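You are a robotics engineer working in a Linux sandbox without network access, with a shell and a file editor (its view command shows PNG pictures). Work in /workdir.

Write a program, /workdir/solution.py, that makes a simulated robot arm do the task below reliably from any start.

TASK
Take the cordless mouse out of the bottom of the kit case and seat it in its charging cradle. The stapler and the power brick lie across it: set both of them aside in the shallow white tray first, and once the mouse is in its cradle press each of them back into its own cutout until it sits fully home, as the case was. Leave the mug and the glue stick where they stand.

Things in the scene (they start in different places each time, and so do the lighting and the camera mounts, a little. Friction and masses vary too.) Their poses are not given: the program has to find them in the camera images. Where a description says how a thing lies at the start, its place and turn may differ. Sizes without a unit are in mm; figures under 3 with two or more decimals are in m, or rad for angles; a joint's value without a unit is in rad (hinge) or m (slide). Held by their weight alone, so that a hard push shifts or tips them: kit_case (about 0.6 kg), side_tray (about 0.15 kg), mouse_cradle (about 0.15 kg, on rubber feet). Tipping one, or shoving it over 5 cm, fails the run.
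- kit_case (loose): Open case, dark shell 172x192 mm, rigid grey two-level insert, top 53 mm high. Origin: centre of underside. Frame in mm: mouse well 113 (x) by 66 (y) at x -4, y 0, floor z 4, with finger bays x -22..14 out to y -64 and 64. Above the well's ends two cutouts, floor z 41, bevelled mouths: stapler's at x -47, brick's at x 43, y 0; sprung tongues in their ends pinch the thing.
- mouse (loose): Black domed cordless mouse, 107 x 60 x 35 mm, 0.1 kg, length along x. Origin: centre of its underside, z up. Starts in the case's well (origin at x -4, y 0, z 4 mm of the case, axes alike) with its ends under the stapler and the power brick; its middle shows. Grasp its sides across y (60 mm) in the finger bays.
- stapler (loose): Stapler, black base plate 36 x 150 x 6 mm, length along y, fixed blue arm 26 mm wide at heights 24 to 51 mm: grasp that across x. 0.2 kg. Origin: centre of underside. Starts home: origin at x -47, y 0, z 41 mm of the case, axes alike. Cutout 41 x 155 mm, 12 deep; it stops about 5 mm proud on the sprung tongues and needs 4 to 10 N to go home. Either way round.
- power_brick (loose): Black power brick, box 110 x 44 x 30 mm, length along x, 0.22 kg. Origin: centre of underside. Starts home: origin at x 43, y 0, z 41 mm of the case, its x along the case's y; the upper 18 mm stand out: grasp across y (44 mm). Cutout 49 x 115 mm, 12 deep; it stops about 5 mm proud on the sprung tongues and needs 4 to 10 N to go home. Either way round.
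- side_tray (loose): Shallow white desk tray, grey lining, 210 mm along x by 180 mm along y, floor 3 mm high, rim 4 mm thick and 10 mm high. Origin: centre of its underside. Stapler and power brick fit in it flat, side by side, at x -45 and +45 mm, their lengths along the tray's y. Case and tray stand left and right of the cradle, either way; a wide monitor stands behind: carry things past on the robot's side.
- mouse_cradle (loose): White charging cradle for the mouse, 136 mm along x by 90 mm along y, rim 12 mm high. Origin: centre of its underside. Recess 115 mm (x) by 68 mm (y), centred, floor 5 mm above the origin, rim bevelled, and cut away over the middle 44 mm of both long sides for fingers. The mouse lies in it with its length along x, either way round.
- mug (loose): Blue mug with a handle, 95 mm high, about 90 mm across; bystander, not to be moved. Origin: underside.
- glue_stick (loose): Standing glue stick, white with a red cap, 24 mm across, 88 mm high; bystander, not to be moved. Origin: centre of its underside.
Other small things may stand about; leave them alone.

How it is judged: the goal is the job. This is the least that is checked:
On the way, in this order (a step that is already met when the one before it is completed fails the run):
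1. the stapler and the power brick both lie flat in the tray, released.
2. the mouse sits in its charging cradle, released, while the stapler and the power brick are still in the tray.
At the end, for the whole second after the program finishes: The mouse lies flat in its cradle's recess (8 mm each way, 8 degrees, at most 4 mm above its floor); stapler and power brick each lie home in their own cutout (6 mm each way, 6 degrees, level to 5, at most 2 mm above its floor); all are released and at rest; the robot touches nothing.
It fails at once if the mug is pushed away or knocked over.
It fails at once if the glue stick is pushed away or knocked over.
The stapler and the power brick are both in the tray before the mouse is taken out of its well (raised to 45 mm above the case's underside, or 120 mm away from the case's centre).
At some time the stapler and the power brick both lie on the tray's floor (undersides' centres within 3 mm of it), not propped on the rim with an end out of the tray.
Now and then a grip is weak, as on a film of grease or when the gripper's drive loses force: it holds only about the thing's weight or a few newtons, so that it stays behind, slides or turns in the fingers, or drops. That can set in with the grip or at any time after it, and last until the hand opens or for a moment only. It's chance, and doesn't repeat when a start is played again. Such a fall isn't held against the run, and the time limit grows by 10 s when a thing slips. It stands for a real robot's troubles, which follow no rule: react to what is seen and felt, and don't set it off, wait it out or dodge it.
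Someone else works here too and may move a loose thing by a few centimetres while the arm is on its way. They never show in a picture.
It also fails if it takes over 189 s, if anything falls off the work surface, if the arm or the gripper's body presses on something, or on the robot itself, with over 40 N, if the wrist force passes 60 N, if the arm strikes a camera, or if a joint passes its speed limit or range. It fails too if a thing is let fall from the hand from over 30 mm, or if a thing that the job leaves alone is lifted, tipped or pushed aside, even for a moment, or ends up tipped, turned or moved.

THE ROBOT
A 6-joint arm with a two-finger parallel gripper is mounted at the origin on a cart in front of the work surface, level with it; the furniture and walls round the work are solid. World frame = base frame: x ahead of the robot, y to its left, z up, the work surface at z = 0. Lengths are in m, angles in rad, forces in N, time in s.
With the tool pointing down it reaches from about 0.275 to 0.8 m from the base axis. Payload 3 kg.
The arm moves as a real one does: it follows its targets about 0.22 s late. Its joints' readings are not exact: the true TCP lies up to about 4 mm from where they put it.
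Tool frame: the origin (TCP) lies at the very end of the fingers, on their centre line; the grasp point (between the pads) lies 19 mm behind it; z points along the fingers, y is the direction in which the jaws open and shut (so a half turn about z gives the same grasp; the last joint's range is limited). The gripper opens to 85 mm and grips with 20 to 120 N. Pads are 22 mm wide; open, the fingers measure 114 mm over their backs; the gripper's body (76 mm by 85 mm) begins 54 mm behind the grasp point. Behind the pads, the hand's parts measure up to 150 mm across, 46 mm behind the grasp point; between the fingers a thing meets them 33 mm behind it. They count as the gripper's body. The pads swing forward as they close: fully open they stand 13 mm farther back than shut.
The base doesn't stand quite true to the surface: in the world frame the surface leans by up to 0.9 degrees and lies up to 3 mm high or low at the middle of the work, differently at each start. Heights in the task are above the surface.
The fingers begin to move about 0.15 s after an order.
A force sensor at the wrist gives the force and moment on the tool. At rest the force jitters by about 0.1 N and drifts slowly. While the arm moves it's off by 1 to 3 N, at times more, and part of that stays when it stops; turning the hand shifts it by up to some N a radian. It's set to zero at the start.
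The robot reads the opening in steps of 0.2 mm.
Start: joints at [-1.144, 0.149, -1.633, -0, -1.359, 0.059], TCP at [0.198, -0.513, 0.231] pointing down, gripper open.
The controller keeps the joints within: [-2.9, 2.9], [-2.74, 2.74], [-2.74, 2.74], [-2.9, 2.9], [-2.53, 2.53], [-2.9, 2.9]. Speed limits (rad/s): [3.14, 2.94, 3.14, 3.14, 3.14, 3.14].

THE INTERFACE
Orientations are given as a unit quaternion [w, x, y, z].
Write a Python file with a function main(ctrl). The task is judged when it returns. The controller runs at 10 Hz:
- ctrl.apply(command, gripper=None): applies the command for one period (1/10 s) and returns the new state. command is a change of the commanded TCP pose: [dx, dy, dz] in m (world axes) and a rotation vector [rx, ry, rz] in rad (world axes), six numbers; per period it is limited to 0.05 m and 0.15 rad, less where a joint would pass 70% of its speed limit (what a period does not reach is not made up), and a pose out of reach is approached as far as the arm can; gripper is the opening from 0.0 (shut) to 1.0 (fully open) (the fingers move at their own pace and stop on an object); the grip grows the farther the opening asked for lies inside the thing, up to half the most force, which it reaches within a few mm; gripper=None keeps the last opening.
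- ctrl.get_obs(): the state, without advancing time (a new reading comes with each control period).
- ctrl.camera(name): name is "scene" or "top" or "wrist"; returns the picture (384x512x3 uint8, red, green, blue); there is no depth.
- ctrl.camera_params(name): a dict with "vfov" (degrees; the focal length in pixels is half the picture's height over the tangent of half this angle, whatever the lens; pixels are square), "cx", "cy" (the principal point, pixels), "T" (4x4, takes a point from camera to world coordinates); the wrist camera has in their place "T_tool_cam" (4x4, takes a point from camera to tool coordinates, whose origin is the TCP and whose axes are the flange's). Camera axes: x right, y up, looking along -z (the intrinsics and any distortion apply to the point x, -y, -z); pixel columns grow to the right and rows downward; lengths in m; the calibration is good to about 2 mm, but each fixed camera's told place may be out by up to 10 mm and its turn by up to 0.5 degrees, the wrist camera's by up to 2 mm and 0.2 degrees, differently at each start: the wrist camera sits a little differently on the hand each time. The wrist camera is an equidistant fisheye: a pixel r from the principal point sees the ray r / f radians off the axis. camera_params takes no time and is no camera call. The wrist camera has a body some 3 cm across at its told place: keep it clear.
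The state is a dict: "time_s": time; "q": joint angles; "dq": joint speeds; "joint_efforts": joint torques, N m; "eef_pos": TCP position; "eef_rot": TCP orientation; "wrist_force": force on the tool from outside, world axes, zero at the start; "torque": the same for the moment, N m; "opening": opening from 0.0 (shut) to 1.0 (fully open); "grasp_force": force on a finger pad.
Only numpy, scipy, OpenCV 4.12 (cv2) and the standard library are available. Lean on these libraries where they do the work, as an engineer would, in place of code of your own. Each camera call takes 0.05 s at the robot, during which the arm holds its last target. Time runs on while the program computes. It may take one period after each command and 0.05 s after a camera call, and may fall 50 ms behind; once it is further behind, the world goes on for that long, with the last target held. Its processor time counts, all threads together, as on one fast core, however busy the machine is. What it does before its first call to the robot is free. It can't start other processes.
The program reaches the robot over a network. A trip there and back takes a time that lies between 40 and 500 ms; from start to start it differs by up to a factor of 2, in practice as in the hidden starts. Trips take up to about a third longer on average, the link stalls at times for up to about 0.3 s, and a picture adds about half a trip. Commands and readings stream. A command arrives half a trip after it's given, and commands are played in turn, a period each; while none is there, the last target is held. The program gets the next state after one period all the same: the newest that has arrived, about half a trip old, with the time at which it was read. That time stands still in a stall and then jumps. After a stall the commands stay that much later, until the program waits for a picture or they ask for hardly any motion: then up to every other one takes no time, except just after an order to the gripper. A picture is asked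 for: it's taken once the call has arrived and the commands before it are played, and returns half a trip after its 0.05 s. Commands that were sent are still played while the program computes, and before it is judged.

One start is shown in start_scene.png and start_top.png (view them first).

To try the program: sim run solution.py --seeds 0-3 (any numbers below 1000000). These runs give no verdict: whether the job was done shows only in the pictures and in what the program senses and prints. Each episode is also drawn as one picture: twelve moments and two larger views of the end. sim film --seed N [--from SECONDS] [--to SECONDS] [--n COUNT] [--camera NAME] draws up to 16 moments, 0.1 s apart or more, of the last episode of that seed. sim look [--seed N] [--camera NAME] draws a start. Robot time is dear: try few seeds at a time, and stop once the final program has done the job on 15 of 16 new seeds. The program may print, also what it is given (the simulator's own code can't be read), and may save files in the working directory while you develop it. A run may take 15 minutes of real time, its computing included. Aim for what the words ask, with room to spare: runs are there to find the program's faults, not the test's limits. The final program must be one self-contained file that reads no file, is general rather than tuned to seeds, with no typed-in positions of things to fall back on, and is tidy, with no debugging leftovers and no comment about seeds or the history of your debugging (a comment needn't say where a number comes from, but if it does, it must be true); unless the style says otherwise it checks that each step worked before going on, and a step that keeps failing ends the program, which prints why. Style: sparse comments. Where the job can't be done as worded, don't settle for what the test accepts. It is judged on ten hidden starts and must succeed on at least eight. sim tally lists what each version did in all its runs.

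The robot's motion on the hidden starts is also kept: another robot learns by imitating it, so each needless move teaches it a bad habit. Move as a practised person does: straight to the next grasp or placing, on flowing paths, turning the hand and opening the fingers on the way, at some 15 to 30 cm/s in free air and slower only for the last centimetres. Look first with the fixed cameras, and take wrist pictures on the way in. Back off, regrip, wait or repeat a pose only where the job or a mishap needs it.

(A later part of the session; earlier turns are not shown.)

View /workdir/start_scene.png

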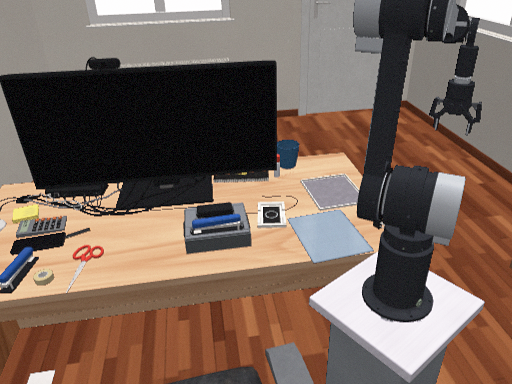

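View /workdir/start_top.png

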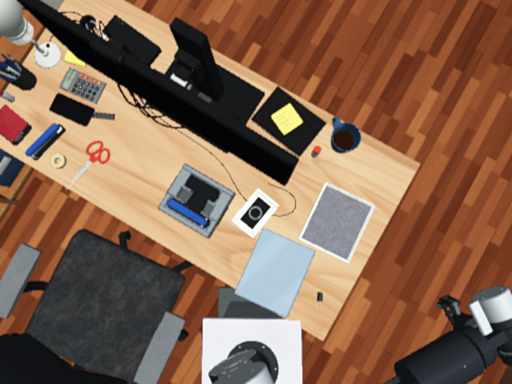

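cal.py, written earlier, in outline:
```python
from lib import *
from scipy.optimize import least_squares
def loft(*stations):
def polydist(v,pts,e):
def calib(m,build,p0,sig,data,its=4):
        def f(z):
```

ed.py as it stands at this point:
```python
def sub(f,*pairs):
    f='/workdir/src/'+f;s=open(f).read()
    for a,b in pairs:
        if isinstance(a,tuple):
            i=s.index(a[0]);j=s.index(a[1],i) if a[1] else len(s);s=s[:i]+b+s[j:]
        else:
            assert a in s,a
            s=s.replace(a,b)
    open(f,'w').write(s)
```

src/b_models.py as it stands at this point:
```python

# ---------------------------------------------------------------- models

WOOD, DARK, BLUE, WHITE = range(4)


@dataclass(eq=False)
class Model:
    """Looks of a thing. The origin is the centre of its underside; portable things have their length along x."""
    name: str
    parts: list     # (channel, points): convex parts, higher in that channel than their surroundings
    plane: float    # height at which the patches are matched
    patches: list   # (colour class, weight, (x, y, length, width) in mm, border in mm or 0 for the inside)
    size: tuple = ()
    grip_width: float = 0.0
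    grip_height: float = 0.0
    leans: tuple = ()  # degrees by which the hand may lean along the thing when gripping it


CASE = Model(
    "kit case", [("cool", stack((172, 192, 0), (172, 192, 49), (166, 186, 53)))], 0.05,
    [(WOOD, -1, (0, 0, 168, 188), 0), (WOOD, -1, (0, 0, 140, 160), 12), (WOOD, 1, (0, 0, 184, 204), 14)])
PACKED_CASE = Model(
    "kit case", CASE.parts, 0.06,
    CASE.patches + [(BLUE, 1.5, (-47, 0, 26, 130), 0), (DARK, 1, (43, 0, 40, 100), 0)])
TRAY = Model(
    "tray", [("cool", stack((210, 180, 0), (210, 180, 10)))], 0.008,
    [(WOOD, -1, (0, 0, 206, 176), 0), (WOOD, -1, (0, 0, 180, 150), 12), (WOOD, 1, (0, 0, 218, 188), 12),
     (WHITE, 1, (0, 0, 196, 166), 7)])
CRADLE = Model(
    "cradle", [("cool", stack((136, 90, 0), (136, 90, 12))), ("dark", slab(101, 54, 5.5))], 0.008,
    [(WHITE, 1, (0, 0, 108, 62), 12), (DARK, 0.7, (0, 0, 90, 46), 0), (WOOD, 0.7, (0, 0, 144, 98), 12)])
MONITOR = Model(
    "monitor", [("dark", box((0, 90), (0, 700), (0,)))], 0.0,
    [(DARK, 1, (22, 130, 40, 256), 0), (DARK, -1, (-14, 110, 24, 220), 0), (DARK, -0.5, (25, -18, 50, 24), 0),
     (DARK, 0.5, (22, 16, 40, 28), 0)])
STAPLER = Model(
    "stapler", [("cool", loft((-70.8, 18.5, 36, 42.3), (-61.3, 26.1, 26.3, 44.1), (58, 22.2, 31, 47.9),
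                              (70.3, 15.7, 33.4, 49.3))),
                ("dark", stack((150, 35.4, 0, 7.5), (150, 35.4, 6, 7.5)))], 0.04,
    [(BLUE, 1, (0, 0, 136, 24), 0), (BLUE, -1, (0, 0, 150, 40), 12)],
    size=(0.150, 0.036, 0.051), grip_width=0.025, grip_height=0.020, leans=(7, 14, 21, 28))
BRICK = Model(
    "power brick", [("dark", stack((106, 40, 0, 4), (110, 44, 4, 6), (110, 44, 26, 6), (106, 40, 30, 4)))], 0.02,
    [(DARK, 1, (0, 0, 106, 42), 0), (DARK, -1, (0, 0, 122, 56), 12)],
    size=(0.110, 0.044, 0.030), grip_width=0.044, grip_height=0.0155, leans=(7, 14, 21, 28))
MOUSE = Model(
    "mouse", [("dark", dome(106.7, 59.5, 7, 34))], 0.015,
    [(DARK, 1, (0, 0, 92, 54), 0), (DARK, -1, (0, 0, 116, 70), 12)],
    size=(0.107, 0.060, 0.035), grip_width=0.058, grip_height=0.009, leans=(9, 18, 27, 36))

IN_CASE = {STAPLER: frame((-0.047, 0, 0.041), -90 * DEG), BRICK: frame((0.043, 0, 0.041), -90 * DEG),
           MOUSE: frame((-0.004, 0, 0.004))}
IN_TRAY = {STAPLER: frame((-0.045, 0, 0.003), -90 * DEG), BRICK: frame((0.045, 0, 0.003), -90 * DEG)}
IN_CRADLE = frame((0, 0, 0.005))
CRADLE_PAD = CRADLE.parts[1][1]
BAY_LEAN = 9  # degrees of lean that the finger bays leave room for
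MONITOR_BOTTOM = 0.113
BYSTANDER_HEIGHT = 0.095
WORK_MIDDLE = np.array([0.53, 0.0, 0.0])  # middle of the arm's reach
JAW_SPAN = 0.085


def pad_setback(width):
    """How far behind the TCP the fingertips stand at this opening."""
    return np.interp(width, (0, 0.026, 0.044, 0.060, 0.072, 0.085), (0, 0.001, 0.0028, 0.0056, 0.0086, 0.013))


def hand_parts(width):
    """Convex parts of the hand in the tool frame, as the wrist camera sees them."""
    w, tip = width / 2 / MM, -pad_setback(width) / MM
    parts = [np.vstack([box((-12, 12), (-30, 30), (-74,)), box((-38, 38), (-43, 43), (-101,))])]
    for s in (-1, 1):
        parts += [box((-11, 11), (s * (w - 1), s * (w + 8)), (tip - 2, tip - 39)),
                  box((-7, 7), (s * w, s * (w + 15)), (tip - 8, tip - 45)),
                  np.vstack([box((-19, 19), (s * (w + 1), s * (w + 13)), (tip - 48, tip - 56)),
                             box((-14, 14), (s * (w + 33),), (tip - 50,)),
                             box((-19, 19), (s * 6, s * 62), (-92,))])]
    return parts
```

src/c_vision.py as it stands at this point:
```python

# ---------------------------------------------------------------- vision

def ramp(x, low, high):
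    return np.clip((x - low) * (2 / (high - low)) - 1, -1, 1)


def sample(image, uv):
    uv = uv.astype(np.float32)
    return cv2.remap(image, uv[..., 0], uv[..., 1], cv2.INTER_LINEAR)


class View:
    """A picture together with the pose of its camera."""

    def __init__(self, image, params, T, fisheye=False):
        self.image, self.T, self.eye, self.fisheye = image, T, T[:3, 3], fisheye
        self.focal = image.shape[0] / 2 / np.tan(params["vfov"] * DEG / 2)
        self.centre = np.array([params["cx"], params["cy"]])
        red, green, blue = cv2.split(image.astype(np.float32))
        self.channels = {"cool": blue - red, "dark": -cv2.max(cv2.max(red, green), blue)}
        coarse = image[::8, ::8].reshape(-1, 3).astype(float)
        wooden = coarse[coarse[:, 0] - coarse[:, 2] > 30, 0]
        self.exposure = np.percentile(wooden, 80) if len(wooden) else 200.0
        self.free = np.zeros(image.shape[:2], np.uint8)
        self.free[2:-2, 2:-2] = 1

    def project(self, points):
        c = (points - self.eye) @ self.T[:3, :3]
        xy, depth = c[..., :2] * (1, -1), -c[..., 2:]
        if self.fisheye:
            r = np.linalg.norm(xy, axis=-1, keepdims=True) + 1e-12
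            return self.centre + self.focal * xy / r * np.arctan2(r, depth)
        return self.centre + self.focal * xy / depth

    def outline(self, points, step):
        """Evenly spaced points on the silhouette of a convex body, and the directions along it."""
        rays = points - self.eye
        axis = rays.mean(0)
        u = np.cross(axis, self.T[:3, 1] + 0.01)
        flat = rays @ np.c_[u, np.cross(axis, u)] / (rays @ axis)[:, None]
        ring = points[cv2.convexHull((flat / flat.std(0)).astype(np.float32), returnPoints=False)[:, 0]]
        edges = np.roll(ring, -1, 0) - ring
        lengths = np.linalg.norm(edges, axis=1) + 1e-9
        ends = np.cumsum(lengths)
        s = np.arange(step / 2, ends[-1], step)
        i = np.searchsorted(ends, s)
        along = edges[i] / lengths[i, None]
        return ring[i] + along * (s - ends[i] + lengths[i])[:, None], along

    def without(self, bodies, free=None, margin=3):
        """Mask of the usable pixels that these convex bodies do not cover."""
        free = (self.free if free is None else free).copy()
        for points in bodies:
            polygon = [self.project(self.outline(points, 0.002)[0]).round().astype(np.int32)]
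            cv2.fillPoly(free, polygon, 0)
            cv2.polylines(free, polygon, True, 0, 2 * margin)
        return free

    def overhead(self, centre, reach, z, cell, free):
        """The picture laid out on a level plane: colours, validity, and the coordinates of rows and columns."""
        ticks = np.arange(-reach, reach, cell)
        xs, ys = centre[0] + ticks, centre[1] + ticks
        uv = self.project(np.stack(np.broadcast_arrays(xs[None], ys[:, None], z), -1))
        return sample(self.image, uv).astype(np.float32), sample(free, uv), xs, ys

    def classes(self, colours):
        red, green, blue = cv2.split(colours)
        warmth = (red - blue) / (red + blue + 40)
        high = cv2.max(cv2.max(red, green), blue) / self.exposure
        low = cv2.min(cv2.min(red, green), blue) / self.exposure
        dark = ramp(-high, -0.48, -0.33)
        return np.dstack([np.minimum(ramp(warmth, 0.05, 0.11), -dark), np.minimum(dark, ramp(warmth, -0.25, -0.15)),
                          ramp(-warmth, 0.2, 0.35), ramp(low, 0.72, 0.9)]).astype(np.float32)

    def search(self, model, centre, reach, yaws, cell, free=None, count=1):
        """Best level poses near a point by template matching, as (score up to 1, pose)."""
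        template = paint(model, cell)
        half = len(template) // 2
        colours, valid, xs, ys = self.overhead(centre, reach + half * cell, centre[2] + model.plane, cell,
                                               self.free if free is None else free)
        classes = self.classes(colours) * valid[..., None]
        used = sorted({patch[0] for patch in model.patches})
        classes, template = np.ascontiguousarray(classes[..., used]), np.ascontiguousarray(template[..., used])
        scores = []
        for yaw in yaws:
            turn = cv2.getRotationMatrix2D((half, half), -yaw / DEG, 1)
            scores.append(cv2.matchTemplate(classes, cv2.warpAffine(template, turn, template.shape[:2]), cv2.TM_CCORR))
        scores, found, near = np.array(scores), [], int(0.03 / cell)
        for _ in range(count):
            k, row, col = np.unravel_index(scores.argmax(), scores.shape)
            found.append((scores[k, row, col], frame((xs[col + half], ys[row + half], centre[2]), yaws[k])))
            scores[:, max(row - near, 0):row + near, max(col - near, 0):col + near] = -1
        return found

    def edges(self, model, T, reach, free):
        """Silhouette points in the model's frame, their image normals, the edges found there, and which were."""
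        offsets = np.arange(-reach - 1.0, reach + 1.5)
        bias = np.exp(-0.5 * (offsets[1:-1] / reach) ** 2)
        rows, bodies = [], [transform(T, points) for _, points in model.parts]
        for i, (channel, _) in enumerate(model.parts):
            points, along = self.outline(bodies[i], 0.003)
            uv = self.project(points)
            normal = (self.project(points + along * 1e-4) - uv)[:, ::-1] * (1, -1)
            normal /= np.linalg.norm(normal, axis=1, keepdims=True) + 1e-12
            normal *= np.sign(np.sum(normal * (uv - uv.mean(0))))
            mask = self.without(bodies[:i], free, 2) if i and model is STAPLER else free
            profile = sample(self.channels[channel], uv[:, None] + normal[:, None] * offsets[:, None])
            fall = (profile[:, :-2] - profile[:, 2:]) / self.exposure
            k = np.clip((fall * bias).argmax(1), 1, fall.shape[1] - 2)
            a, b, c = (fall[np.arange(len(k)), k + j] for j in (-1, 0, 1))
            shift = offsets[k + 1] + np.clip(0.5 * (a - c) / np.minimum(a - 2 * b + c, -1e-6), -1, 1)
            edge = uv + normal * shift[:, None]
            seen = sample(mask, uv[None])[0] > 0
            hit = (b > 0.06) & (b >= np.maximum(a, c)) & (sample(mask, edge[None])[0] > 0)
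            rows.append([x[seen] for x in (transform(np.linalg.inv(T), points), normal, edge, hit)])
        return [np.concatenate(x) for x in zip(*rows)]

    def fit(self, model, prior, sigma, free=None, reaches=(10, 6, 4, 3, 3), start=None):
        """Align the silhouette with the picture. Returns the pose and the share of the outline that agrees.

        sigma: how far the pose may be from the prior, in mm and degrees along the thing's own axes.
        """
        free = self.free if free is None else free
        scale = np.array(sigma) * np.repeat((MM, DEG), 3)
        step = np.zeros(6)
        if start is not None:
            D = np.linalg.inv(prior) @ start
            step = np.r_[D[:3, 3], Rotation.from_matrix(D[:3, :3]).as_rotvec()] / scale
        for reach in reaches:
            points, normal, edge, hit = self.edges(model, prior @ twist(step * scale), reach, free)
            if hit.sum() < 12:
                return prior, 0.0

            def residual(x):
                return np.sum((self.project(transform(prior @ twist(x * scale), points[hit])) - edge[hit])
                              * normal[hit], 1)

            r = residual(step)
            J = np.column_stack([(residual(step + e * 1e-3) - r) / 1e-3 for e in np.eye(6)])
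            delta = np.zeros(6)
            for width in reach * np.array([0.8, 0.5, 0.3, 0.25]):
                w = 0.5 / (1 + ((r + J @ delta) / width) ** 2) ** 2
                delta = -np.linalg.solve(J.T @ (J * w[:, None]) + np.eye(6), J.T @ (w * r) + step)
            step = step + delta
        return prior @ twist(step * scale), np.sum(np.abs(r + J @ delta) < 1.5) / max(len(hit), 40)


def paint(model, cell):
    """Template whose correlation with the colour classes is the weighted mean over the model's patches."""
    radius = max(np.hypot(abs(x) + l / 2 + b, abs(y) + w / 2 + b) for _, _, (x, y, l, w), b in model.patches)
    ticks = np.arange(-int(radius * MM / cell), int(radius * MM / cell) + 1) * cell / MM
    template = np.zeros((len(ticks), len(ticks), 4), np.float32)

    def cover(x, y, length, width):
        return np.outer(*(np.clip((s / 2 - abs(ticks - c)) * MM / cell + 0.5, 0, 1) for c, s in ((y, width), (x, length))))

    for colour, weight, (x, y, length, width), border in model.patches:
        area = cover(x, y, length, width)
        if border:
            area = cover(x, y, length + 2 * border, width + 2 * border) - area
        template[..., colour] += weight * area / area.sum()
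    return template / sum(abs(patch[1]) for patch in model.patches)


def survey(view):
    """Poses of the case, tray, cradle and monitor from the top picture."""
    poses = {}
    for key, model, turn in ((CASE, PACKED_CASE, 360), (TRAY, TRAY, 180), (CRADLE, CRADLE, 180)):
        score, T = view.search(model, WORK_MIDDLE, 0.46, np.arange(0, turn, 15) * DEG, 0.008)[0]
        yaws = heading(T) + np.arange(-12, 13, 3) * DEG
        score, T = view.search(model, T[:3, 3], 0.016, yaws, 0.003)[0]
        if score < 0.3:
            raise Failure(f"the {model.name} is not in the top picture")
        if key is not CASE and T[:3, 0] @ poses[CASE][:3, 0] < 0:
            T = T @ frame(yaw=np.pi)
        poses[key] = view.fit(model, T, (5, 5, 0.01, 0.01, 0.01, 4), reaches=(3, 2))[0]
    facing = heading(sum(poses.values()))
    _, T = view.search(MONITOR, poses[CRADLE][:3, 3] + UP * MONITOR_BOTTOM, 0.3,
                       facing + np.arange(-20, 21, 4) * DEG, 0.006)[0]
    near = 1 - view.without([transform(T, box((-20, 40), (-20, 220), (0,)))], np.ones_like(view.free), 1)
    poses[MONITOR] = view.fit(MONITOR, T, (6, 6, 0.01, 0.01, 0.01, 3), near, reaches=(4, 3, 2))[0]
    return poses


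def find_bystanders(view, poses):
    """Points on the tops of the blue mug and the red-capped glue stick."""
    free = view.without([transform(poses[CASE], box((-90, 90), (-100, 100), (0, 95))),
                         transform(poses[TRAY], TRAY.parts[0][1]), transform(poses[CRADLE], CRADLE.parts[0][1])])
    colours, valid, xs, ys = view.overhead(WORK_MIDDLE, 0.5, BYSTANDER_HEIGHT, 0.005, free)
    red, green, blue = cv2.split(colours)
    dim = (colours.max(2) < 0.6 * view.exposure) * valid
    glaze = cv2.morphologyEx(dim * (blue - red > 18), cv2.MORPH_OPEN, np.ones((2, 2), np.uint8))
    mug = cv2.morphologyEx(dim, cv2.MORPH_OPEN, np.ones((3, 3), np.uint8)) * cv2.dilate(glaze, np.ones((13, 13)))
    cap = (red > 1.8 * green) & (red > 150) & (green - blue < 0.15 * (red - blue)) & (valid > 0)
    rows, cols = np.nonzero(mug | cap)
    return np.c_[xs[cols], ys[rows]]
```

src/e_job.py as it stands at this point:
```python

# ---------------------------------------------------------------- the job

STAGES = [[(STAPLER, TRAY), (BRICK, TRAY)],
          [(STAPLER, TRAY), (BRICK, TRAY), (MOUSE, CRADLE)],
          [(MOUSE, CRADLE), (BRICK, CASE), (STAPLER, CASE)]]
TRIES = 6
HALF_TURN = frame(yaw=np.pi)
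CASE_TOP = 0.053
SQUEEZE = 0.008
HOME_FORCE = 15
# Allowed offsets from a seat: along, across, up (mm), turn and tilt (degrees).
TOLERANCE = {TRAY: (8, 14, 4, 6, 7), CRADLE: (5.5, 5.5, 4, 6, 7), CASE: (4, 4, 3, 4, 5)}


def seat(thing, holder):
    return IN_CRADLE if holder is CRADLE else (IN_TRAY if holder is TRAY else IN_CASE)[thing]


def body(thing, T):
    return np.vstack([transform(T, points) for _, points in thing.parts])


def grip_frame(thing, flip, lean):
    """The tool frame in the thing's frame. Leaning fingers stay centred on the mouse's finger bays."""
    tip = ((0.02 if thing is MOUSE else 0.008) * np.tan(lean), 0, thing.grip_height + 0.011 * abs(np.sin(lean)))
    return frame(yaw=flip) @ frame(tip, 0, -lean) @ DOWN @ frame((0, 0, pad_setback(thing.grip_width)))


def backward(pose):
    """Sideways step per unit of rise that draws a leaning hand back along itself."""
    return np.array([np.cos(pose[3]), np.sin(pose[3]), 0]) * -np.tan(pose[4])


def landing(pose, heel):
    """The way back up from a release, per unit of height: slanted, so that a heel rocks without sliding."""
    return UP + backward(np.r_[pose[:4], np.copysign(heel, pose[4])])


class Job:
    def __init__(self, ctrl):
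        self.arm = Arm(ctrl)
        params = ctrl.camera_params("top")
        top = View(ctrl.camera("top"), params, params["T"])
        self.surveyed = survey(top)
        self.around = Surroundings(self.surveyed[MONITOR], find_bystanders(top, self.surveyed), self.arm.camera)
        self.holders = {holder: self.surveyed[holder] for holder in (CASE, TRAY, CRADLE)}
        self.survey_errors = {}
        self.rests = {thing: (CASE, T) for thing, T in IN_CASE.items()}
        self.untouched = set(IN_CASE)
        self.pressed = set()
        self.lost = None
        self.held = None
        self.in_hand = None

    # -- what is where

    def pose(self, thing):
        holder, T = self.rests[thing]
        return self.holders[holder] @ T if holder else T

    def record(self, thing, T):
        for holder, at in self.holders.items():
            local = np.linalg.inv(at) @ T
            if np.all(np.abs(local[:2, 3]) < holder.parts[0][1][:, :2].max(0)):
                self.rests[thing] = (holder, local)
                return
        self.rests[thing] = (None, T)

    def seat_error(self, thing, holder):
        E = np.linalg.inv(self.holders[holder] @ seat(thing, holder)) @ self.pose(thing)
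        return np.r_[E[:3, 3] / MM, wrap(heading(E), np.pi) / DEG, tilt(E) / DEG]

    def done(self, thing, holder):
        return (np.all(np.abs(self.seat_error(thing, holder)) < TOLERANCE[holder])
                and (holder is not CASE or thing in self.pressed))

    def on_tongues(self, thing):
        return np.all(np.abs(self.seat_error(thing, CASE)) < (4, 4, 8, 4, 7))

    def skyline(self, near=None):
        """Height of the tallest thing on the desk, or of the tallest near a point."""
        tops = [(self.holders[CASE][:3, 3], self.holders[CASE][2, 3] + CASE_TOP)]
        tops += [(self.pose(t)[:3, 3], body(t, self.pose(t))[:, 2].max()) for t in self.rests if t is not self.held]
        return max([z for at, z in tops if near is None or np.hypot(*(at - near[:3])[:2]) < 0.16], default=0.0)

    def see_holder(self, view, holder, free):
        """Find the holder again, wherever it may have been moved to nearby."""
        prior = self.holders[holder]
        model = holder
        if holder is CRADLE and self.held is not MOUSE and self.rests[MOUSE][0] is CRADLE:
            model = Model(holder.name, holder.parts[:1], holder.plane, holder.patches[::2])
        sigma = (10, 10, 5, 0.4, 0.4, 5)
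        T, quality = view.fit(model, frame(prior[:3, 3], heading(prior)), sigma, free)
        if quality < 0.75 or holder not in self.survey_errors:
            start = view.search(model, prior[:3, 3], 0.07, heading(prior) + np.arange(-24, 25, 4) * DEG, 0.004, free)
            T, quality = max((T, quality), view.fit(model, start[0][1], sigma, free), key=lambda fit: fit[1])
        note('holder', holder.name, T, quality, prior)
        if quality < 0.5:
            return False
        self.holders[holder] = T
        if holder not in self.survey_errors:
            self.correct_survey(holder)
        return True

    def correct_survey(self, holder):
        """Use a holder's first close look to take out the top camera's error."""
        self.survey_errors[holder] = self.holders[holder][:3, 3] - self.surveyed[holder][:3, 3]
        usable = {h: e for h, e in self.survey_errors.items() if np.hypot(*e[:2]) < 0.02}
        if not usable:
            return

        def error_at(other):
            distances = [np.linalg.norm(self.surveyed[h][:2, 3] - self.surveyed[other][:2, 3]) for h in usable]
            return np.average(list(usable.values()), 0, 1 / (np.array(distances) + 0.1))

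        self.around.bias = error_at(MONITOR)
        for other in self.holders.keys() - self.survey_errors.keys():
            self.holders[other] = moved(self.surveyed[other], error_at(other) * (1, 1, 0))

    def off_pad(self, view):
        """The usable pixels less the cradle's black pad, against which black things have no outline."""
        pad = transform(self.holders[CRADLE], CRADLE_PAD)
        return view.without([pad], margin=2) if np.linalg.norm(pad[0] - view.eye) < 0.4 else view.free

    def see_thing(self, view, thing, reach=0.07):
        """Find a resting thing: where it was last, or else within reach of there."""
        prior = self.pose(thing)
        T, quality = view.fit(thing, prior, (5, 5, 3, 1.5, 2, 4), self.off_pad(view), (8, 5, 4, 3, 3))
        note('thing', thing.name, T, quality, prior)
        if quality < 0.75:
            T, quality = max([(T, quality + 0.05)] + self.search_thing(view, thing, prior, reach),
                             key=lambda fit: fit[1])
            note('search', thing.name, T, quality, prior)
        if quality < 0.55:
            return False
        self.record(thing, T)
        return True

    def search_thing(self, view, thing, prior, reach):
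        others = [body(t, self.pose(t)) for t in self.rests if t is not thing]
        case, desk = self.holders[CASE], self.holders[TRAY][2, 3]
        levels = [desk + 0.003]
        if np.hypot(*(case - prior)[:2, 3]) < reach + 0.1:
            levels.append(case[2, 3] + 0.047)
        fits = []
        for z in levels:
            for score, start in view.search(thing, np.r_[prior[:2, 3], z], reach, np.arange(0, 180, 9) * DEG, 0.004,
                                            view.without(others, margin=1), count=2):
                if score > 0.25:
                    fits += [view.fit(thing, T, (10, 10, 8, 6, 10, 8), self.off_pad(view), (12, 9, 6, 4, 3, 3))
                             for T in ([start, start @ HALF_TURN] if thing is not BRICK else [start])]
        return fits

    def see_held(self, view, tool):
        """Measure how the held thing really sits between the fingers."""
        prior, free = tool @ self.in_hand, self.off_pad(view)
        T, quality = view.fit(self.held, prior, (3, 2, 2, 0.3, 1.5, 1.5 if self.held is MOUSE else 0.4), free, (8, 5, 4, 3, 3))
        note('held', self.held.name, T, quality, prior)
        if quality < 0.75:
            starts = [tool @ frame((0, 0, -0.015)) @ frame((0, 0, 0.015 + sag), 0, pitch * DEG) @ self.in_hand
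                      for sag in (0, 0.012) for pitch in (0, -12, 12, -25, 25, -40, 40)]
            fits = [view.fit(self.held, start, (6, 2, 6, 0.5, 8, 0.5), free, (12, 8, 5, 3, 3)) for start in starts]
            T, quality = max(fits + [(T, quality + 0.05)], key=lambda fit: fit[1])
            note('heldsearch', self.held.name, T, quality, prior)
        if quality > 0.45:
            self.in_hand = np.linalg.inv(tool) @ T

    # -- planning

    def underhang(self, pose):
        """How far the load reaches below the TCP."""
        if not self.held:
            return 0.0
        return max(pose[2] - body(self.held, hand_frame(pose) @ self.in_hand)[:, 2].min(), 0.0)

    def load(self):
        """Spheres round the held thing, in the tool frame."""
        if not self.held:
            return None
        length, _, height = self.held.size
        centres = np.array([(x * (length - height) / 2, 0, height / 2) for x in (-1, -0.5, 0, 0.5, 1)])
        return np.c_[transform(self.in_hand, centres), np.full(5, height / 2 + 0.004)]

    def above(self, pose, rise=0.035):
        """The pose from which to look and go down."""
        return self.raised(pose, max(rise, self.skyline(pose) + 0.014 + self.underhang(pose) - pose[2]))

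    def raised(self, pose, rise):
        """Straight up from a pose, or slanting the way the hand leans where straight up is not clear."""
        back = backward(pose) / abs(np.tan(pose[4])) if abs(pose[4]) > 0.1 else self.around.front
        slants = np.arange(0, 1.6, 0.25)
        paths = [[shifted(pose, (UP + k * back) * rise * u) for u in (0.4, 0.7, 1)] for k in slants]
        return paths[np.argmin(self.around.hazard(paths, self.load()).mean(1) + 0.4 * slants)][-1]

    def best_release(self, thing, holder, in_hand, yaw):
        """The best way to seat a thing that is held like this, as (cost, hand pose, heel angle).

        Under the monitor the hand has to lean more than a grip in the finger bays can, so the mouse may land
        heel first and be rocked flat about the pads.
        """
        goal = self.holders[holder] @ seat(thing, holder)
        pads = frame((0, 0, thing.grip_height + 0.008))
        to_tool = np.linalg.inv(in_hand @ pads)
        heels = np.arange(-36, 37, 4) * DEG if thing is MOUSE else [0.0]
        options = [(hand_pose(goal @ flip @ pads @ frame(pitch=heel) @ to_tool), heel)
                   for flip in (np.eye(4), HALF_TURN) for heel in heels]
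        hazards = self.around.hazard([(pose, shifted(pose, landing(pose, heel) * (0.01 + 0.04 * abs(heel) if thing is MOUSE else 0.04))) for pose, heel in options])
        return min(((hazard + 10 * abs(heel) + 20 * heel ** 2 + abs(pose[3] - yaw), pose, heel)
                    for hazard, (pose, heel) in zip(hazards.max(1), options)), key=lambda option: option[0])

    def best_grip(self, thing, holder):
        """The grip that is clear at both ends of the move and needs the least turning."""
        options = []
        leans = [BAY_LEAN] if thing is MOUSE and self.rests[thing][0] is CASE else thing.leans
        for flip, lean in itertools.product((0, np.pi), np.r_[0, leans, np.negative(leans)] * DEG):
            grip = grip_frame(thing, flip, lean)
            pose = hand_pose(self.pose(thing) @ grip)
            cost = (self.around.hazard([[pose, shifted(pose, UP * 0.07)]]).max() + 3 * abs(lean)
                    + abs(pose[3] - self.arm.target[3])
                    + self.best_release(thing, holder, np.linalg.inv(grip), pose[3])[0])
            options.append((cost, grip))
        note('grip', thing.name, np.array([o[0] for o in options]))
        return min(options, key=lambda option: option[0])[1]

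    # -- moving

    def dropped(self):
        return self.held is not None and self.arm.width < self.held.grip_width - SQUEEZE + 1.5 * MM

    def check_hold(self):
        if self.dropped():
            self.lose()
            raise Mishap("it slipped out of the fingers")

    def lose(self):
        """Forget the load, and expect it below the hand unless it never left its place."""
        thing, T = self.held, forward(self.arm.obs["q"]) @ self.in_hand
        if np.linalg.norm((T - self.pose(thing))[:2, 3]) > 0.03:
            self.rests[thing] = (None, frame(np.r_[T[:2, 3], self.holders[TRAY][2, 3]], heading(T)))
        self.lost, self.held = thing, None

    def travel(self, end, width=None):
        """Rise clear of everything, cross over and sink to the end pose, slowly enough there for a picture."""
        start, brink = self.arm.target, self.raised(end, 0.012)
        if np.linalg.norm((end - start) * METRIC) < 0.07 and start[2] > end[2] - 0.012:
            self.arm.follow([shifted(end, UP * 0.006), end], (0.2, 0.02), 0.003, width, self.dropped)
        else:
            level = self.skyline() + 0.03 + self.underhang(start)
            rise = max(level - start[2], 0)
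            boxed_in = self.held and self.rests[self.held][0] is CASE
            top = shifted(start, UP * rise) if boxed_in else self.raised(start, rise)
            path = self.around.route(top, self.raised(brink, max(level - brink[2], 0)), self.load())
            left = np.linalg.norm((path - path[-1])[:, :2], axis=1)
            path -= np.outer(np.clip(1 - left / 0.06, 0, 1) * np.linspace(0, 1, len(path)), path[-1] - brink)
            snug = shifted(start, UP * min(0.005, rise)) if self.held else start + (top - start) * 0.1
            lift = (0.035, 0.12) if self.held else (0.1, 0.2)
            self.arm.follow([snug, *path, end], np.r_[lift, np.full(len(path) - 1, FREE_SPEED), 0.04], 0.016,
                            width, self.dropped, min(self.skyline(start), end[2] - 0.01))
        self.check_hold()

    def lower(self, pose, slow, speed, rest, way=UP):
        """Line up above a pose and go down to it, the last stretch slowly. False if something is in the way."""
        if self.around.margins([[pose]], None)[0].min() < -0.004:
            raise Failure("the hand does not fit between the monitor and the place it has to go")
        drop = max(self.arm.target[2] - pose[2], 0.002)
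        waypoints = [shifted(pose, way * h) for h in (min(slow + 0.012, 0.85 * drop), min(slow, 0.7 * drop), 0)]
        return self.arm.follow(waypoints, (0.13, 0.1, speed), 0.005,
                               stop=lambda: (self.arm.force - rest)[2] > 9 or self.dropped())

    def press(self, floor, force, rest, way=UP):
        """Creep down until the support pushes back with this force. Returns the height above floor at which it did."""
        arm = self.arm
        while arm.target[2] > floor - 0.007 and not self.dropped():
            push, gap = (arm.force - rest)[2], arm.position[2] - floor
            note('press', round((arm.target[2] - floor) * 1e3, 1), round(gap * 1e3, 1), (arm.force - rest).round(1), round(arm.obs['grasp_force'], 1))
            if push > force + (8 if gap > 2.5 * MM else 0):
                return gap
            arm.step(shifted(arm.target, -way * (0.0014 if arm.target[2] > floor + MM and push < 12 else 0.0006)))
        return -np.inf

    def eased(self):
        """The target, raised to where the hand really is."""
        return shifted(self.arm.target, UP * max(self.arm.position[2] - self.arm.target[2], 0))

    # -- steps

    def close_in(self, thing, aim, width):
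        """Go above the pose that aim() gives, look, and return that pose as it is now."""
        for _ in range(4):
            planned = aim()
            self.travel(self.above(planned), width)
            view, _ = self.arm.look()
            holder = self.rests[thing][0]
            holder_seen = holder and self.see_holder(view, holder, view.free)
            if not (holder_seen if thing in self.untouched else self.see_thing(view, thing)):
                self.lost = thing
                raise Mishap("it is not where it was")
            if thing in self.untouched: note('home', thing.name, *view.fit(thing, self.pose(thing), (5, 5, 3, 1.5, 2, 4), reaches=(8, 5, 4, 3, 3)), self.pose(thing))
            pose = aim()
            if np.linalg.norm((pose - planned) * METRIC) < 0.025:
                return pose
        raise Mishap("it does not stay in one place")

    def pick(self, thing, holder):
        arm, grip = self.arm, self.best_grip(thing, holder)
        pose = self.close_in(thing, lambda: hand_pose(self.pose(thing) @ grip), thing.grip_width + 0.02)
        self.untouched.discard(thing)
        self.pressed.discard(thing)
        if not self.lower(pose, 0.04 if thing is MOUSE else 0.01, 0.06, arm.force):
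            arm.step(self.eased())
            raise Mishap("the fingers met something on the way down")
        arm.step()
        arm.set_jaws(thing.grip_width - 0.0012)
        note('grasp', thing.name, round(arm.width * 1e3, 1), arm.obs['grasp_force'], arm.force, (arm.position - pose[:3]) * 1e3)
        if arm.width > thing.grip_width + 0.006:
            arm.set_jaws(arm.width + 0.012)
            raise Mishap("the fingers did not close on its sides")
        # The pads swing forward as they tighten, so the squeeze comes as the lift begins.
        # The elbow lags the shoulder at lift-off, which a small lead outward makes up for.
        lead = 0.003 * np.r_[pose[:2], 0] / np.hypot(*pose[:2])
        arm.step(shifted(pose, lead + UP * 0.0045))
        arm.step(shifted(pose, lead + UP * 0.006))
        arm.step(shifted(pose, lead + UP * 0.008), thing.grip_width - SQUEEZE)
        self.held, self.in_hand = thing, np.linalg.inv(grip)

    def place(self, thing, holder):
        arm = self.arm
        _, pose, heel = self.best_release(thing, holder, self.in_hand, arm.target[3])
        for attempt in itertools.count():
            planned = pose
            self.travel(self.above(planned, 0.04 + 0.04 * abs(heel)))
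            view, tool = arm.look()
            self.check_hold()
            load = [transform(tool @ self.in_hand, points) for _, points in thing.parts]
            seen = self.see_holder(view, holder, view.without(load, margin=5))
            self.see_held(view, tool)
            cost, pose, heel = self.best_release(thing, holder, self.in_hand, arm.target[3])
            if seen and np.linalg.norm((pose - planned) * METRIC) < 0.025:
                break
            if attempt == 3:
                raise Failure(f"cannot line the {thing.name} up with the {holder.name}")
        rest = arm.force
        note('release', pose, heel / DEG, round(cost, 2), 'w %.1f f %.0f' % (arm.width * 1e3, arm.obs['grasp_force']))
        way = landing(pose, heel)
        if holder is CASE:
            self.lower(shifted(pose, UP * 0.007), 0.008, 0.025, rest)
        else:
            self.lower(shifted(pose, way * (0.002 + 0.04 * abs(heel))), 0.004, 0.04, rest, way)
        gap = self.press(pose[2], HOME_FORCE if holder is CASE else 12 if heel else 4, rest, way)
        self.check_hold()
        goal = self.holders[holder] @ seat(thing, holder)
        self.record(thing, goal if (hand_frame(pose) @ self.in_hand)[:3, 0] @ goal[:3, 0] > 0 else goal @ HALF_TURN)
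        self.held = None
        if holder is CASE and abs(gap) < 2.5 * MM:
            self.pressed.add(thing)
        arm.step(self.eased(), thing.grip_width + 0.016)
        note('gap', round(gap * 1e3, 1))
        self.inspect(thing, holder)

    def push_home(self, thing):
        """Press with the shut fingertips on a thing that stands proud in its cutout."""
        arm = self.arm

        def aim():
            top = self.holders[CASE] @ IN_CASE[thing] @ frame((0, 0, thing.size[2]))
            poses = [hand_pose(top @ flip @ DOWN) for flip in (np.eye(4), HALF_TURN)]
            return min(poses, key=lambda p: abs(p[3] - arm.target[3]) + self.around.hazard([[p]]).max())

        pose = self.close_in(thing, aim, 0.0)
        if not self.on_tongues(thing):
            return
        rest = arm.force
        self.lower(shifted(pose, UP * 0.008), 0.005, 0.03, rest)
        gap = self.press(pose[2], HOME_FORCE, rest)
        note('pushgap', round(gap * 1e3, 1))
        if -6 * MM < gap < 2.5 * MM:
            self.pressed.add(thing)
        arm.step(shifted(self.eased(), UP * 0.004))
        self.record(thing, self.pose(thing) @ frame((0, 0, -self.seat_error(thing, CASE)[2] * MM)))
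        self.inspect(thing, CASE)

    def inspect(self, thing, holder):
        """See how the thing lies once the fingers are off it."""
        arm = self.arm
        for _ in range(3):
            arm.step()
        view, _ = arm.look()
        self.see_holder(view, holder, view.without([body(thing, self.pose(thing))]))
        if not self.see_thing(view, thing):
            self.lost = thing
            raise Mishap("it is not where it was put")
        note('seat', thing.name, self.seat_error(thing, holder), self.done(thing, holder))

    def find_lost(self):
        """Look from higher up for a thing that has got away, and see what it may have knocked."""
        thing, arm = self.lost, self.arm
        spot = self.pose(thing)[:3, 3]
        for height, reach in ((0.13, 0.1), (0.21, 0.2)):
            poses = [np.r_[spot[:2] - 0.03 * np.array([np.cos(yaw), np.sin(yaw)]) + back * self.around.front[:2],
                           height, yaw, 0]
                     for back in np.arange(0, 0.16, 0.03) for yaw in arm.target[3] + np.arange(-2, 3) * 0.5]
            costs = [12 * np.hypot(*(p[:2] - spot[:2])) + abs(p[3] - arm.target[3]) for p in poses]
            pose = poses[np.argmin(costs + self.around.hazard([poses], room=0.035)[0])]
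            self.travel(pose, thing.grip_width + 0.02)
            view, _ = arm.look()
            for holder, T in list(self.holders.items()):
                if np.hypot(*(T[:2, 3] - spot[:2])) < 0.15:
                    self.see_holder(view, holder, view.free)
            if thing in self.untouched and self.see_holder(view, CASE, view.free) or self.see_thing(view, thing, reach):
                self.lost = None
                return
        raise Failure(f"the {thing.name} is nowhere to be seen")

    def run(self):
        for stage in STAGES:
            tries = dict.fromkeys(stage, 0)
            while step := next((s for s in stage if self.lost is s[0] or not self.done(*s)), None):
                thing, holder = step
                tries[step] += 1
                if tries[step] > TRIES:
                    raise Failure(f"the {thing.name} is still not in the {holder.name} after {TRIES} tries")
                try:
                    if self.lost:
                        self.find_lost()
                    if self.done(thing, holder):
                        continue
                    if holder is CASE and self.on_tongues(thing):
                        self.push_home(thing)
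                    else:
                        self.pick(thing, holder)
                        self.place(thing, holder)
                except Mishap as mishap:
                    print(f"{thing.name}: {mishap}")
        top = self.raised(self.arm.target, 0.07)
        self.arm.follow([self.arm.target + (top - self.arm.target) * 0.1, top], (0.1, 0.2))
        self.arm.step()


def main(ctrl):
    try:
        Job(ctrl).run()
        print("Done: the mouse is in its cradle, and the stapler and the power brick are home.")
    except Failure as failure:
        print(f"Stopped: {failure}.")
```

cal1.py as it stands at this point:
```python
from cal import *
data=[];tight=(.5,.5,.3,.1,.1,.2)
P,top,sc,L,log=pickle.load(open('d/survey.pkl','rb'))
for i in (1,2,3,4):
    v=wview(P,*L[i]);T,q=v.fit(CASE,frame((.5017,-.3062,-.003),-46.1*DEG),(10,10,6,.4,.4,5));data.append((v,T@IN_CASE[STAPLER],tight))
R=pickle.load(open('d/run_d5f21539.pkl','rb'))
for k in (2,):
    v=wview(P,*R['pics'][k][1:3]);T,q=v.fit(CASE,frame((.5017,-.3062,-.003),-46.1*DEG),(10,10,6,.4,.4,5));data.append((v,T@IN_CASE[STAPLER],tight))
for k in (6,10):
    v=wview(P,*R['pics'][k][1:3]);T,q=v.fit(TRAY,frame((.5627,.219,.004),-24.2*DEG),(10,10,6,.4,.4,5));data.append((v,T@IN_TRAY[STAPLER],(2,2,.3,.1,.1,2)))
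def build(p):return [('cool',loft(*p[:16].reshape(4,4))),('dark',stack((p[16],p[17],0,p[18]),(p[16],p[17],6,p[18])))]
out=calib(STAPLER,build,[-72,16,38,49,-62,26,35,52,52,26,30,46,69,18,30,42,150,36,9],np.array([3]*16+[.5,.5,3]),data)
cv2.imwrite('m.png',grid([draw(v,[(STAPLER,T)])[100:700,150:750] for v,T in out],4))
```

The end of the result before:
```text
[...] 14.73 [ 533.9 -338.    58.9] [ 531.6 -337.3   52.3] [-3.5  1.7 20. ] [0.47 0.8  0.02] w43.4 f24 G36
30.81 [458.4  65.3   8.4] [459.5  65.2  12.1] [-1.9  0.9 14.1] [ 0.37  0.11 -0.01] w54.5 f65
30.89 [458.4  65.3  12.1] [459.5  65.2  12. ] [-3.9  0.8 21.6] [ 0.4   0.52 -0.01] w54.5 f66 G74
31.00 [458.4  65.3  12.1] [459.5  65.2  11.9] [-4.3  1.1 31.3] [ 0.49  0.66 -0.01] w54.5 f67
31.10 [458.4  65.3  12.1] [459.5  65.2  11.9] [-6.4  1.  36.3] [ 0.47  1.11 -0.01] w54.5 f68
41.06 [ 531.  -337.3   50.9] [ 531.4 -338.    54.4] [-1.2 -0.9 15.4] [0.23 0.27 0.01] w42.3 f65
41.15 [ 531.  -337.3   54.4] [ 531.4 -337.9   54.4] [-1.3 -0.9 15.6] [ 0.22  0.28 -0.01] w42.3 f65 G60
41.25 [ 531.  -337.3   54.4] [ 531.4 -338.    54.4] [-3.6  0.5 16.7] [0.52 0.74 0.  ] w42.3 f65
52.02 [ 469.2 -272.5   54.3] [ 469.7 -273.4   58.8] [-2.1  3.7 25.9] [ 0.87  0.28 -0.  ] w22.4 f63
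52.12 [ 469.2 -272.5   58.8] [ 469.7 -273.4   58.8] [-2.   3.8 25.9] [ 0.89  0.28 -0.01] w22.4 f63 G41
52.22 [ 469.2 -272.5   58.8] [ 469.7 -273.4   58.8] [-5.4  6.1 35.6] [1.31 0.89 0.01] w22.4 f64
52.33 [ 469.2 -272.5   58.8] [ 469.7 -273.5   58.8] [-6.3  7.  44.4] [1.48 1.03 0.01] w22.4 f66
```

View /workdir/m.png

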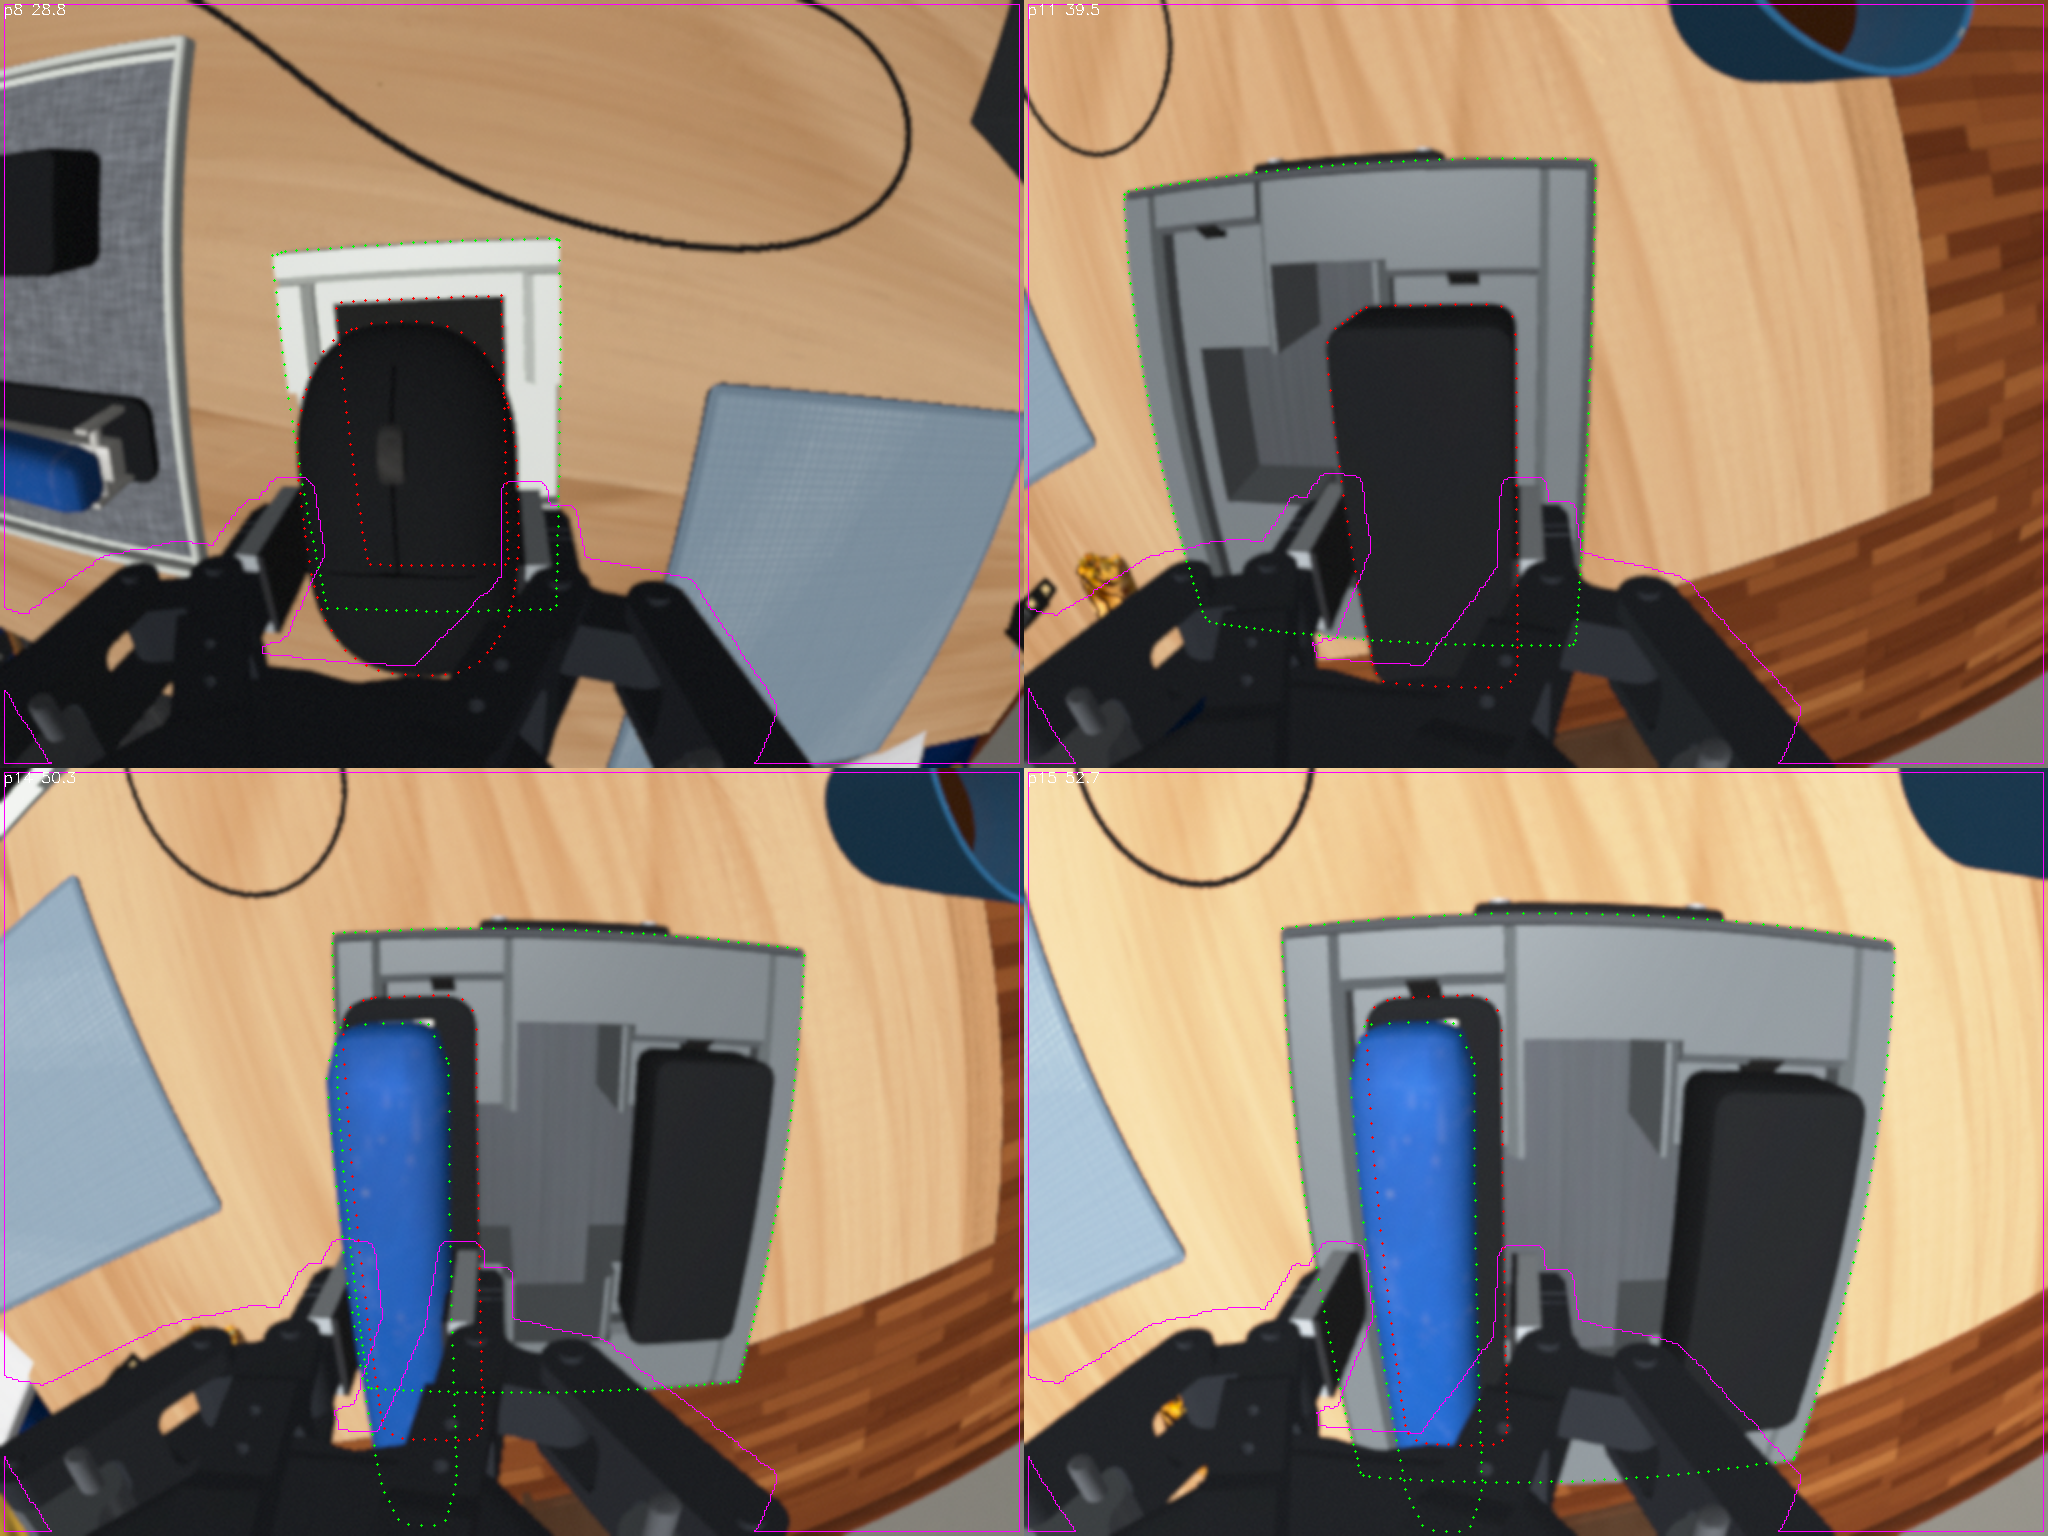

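```bash
cd /workdir; cat > cal3.py <<'E'
from cal import *
data=[]
R=pickle.load(open('d/run_d5f21539.pkl','rb'))
for t,k,a in R['notes']:
    if a[0]=='holder' and a[1]=='kit case':
        v=wview(R['P'],*R['pics'][k][1:3])
        for t2,k2,b in R['notes']:
            if k2==k and b[0] in('held','thing','home') and b[1]=='stapler':v.free=v.without([body(STAPLER,b[2])])
        v.free=v.without([transform(a[2],box((-42,42),(s*96,s*106),(20,40))) for s in(-1,1)if s*(a[2][:3,1]@(v.eye-a[2][:3,3]))>0])
        data.append((v,frame(np.r_[a[2][:2,3],-.0004],heading(a[2])),(3,3,.4,.4,.4,2)))
def build(p):return [('cool',stack((p[0],p[1],0),(p[0],p[1],p[2]),(p[3],p[4],53)))]
out=calib(CASE,build,[172,192,49,166,186],np.array([.3,.3,4,4,4]),data,4)
for v,T in out:print(ps(v.fit(CASE,T,(10,10,5,.4,.4,5))[0]))
E
OMP_NUM_THREADS=1 python3 cal3.py
```

```text
[172.0, 191.9, 46.3, 164.7, 184.3] 0.08124400454559558
[172.0, 192.0, 46.1, 164.9, 184.4] 0.06469186562700456
[172.0, 192.0, 45.8, 165.0, 184.5] 0.060876411510485486
[172.0, 192.0, 45.8, 165.0, 184.5] 0.060774765100254396
[[-0.2 -0.1  0.1  0.3  0.2  0. ]
 [ 0.  -0.2 -0.1  0.   0.3 -0. ]
 [ 0.4 -0.5 -0.2  0.   0.2 -0. ]
 [ 0.2  0.2  0.2  0.1  0.2  0. ]
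 [ 0.2  0.3  0.4  0.2  0.4  0. ]
 [ 0.   0.2 -0.1 -0.   0.1  0.1]
 [-0.6  0.1 -0.2 -0.   0.2  0. ]]
[501.7 -306.0 -0.3 | -46.1 0.2 0.3]
[501.8 -305.5 -0.5 | -46.3 0.3 0.0]
[501.4 -306.4 -0.7 | -46.2 0.2 0.1]
[502.0 -306.5 -0.2 | -46.3 0.2 0.1]
[501.9 -306.1 0.1 | -46.3 0.4 0.2]
[501.9 -307.4 -0.6 | -46.3 0.1 -0.0]
[501.5 -306.7 -0.7 | -46.1 0.2 0.0]
```

```bash
cd /workdir; python3 - <<'E'
from ed import sub
sub('b_models.py',("(172, 192, 49), (166, 186, 53)","(172, 192, 45.8), (165, 184.5, 53)"),("grip_width=0.044,","grip_width=0.0445,"),("grip_width=0.025,","grip_width=0.0247,"))
sub('c_vision.py',("max(len(hit), 40)","max(len(hit), 24)"))
sub('e_job.py',
(("    def press(","    def eased("),'''    def press(self, floor, force, rest, way=UP):
        """Creep down until the support pushes back with this force. Returns the height above floor at which it did.

        The target leads the hand by only a few mm, which bounds the push however late the readings come.
        """
        arm, lead = self.arm, 0.0024 + force * 7e-5
        while arm.target[2] > floor - 0.008 and not self.dropped():
            push, gap = (arm.force - rest)[2], arm.position[2] - floor
            note('press', round((arm.target[2] - floor) * 1e3, 1), round(gap * 1e3, 1), (arm.force - rest).round(1), round(arm.obs['grasp_force'], 1))
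            if push > force + (7 if gap > 2.5 * MM else 0):
                return gap
            arm.step(shifted(arm.target, -way * np.clip(arm.target[2] - arm.position[2] + lead, 0.0002, 0.0014)))
        return -np.inf

'''),
("self.lower(shifted(pose, UP * 0.007), 0.008, 0.025, rest)","self.lower(shifted(pose, UP * 0.003), 0.011, 0.022, rest)"),
("way * (0.002 + 0.04 * abs(heel))), 0.004, 0.04, rest, way)","way * (0.0005 + 0.015 * abs(heel))), 0.006 + 0.03 * abs(heel), 0.03, rest, way)"),
("stop=lambda: (self.arm.force - rest)[2] > 9 or","stop=lambda: (self.arm.force - rest)[2] > 12 or"),
("fits + [(T, quality + 0.05)], key","fits + [(T, quality + 0.12)], key"),
("        note('grip', thing.name, np.array([o[0] for o in options]))\n","        note('grip', thing.name, round(min(o[0] for o in options), 1))\n"))
E
sed -i 's/^def loft.*$/def _loft(*stations):/' cal.py
python3 - <<'E'
s=open('/workdir/cal1.py').read()
s=s.replace("R=pickle.load(open('d/run_d5f21539.pkl','rb'))\n",'''for f,ks in (('d5f21539',(1,3,13,15)),('2620e584',(1,3))):
  R=pickle.load(open('d/run_%s.pkl'%f,'rb'))
  for k in ks:
    v=wview(R['P'],*R['pics'][k][1:3]);h=[a for t,i,a in R['notes'] if i==k and a[0]=='holder'][0];m=CASE if h[1]=='kit case' else TRAY
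    s_=[a for t,i,a in R['notes'] if i==k and a[0] in('home','thing')][0][2]
    T,q=v.fit(m,h[2],(10,10,6,.4,.4,5),v.without([body(STAPLER,s_)]));G=T@seat(STAPLER,m)
    if G[:3,0]@s_[:3,0]<0:G=G@HALF_TURN
    data.append((v,G,tight if k==1 else (2,2,.3,.1,.1,1)))
''')
a=s.index("for k in (2,)");b=s.index("def build");s=s[:a]+s[b:]
s=s.replace("[-72,16,38,49,-62,26,35,52,52,26,30,46,69,18,30,42,150,36,9]","[-70.8,18.5,36,42.3,-61.3,26.1,26.3,44.1,58,22.2,31,47.9,70.3,15.7,33.4,49.3,150,35.6,7.5]")
open('/workdir/cal1.py','w').write(s)
E
OMP_NUM_THREADS=1 python3 cal1.py
```

```text
[-71.0, 17.3, 36.5, 41.5, -61.2, 26.2, 25.1, 42.9, 59.7, 22.0, 30.6, 47.5, 70.3, 15.1, 31.9, 48.7, 149.9, 35.6, 7.9] 0.17720190808212788
[-70.8, 19.0, 33.4, 40.9, -60.9, 26.3, 25.1, 42.8, 60.1, 22.0, 31.0, 47.6, 70.5, 14.6, 32.7, 47.9, 149.9, 35.6, 7.8] 0.1533966552406255
[-70.8, 18.8, 33.1, 41.1, -61.3, 26.4, 25.0, 42.8, 59.8, 22.0, 30.9, 47.5, 70.4, 15.2, 32.7, 48.1, 149.9, 35.6, 7.8] 0.14417066319492108
[-71.0, 18.8, 33.2, 41.1, -61.1, 26.4, 25.1, 42.6, 59.8, 22.0, 30.8, 47.6, 70.5, 15.1, 33.0, 48.1, 149.9, 35.6, 7.8] 0.1408929870187317
[[-0.   0.1 -0.  -0.  -0.  -0. ]
 [-0.1 -0.2 -0.  -0.   0.  -0. ]
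 [ 0.  -0.5  0.2 -0.   0.   0.2]
 [ 0.1 -0.1 -0.2 -0.  -0.  -0. ]
 [-0.   0.   0.   0.  -0.  -0. ]
 [-0.4  0.6  0.1 -0.  -0.  -0.1]
 [ 0.1  0.4 -0.1  0.   0.  -0.1]
 [ 0.2  1.4  0.3  0.   0.  -0.4]
 [-0.   0.  -0.  -0.  -0.  -0. ]
 [ 0.5  0.9 -0.  -0.   0.  -0.2]]
```

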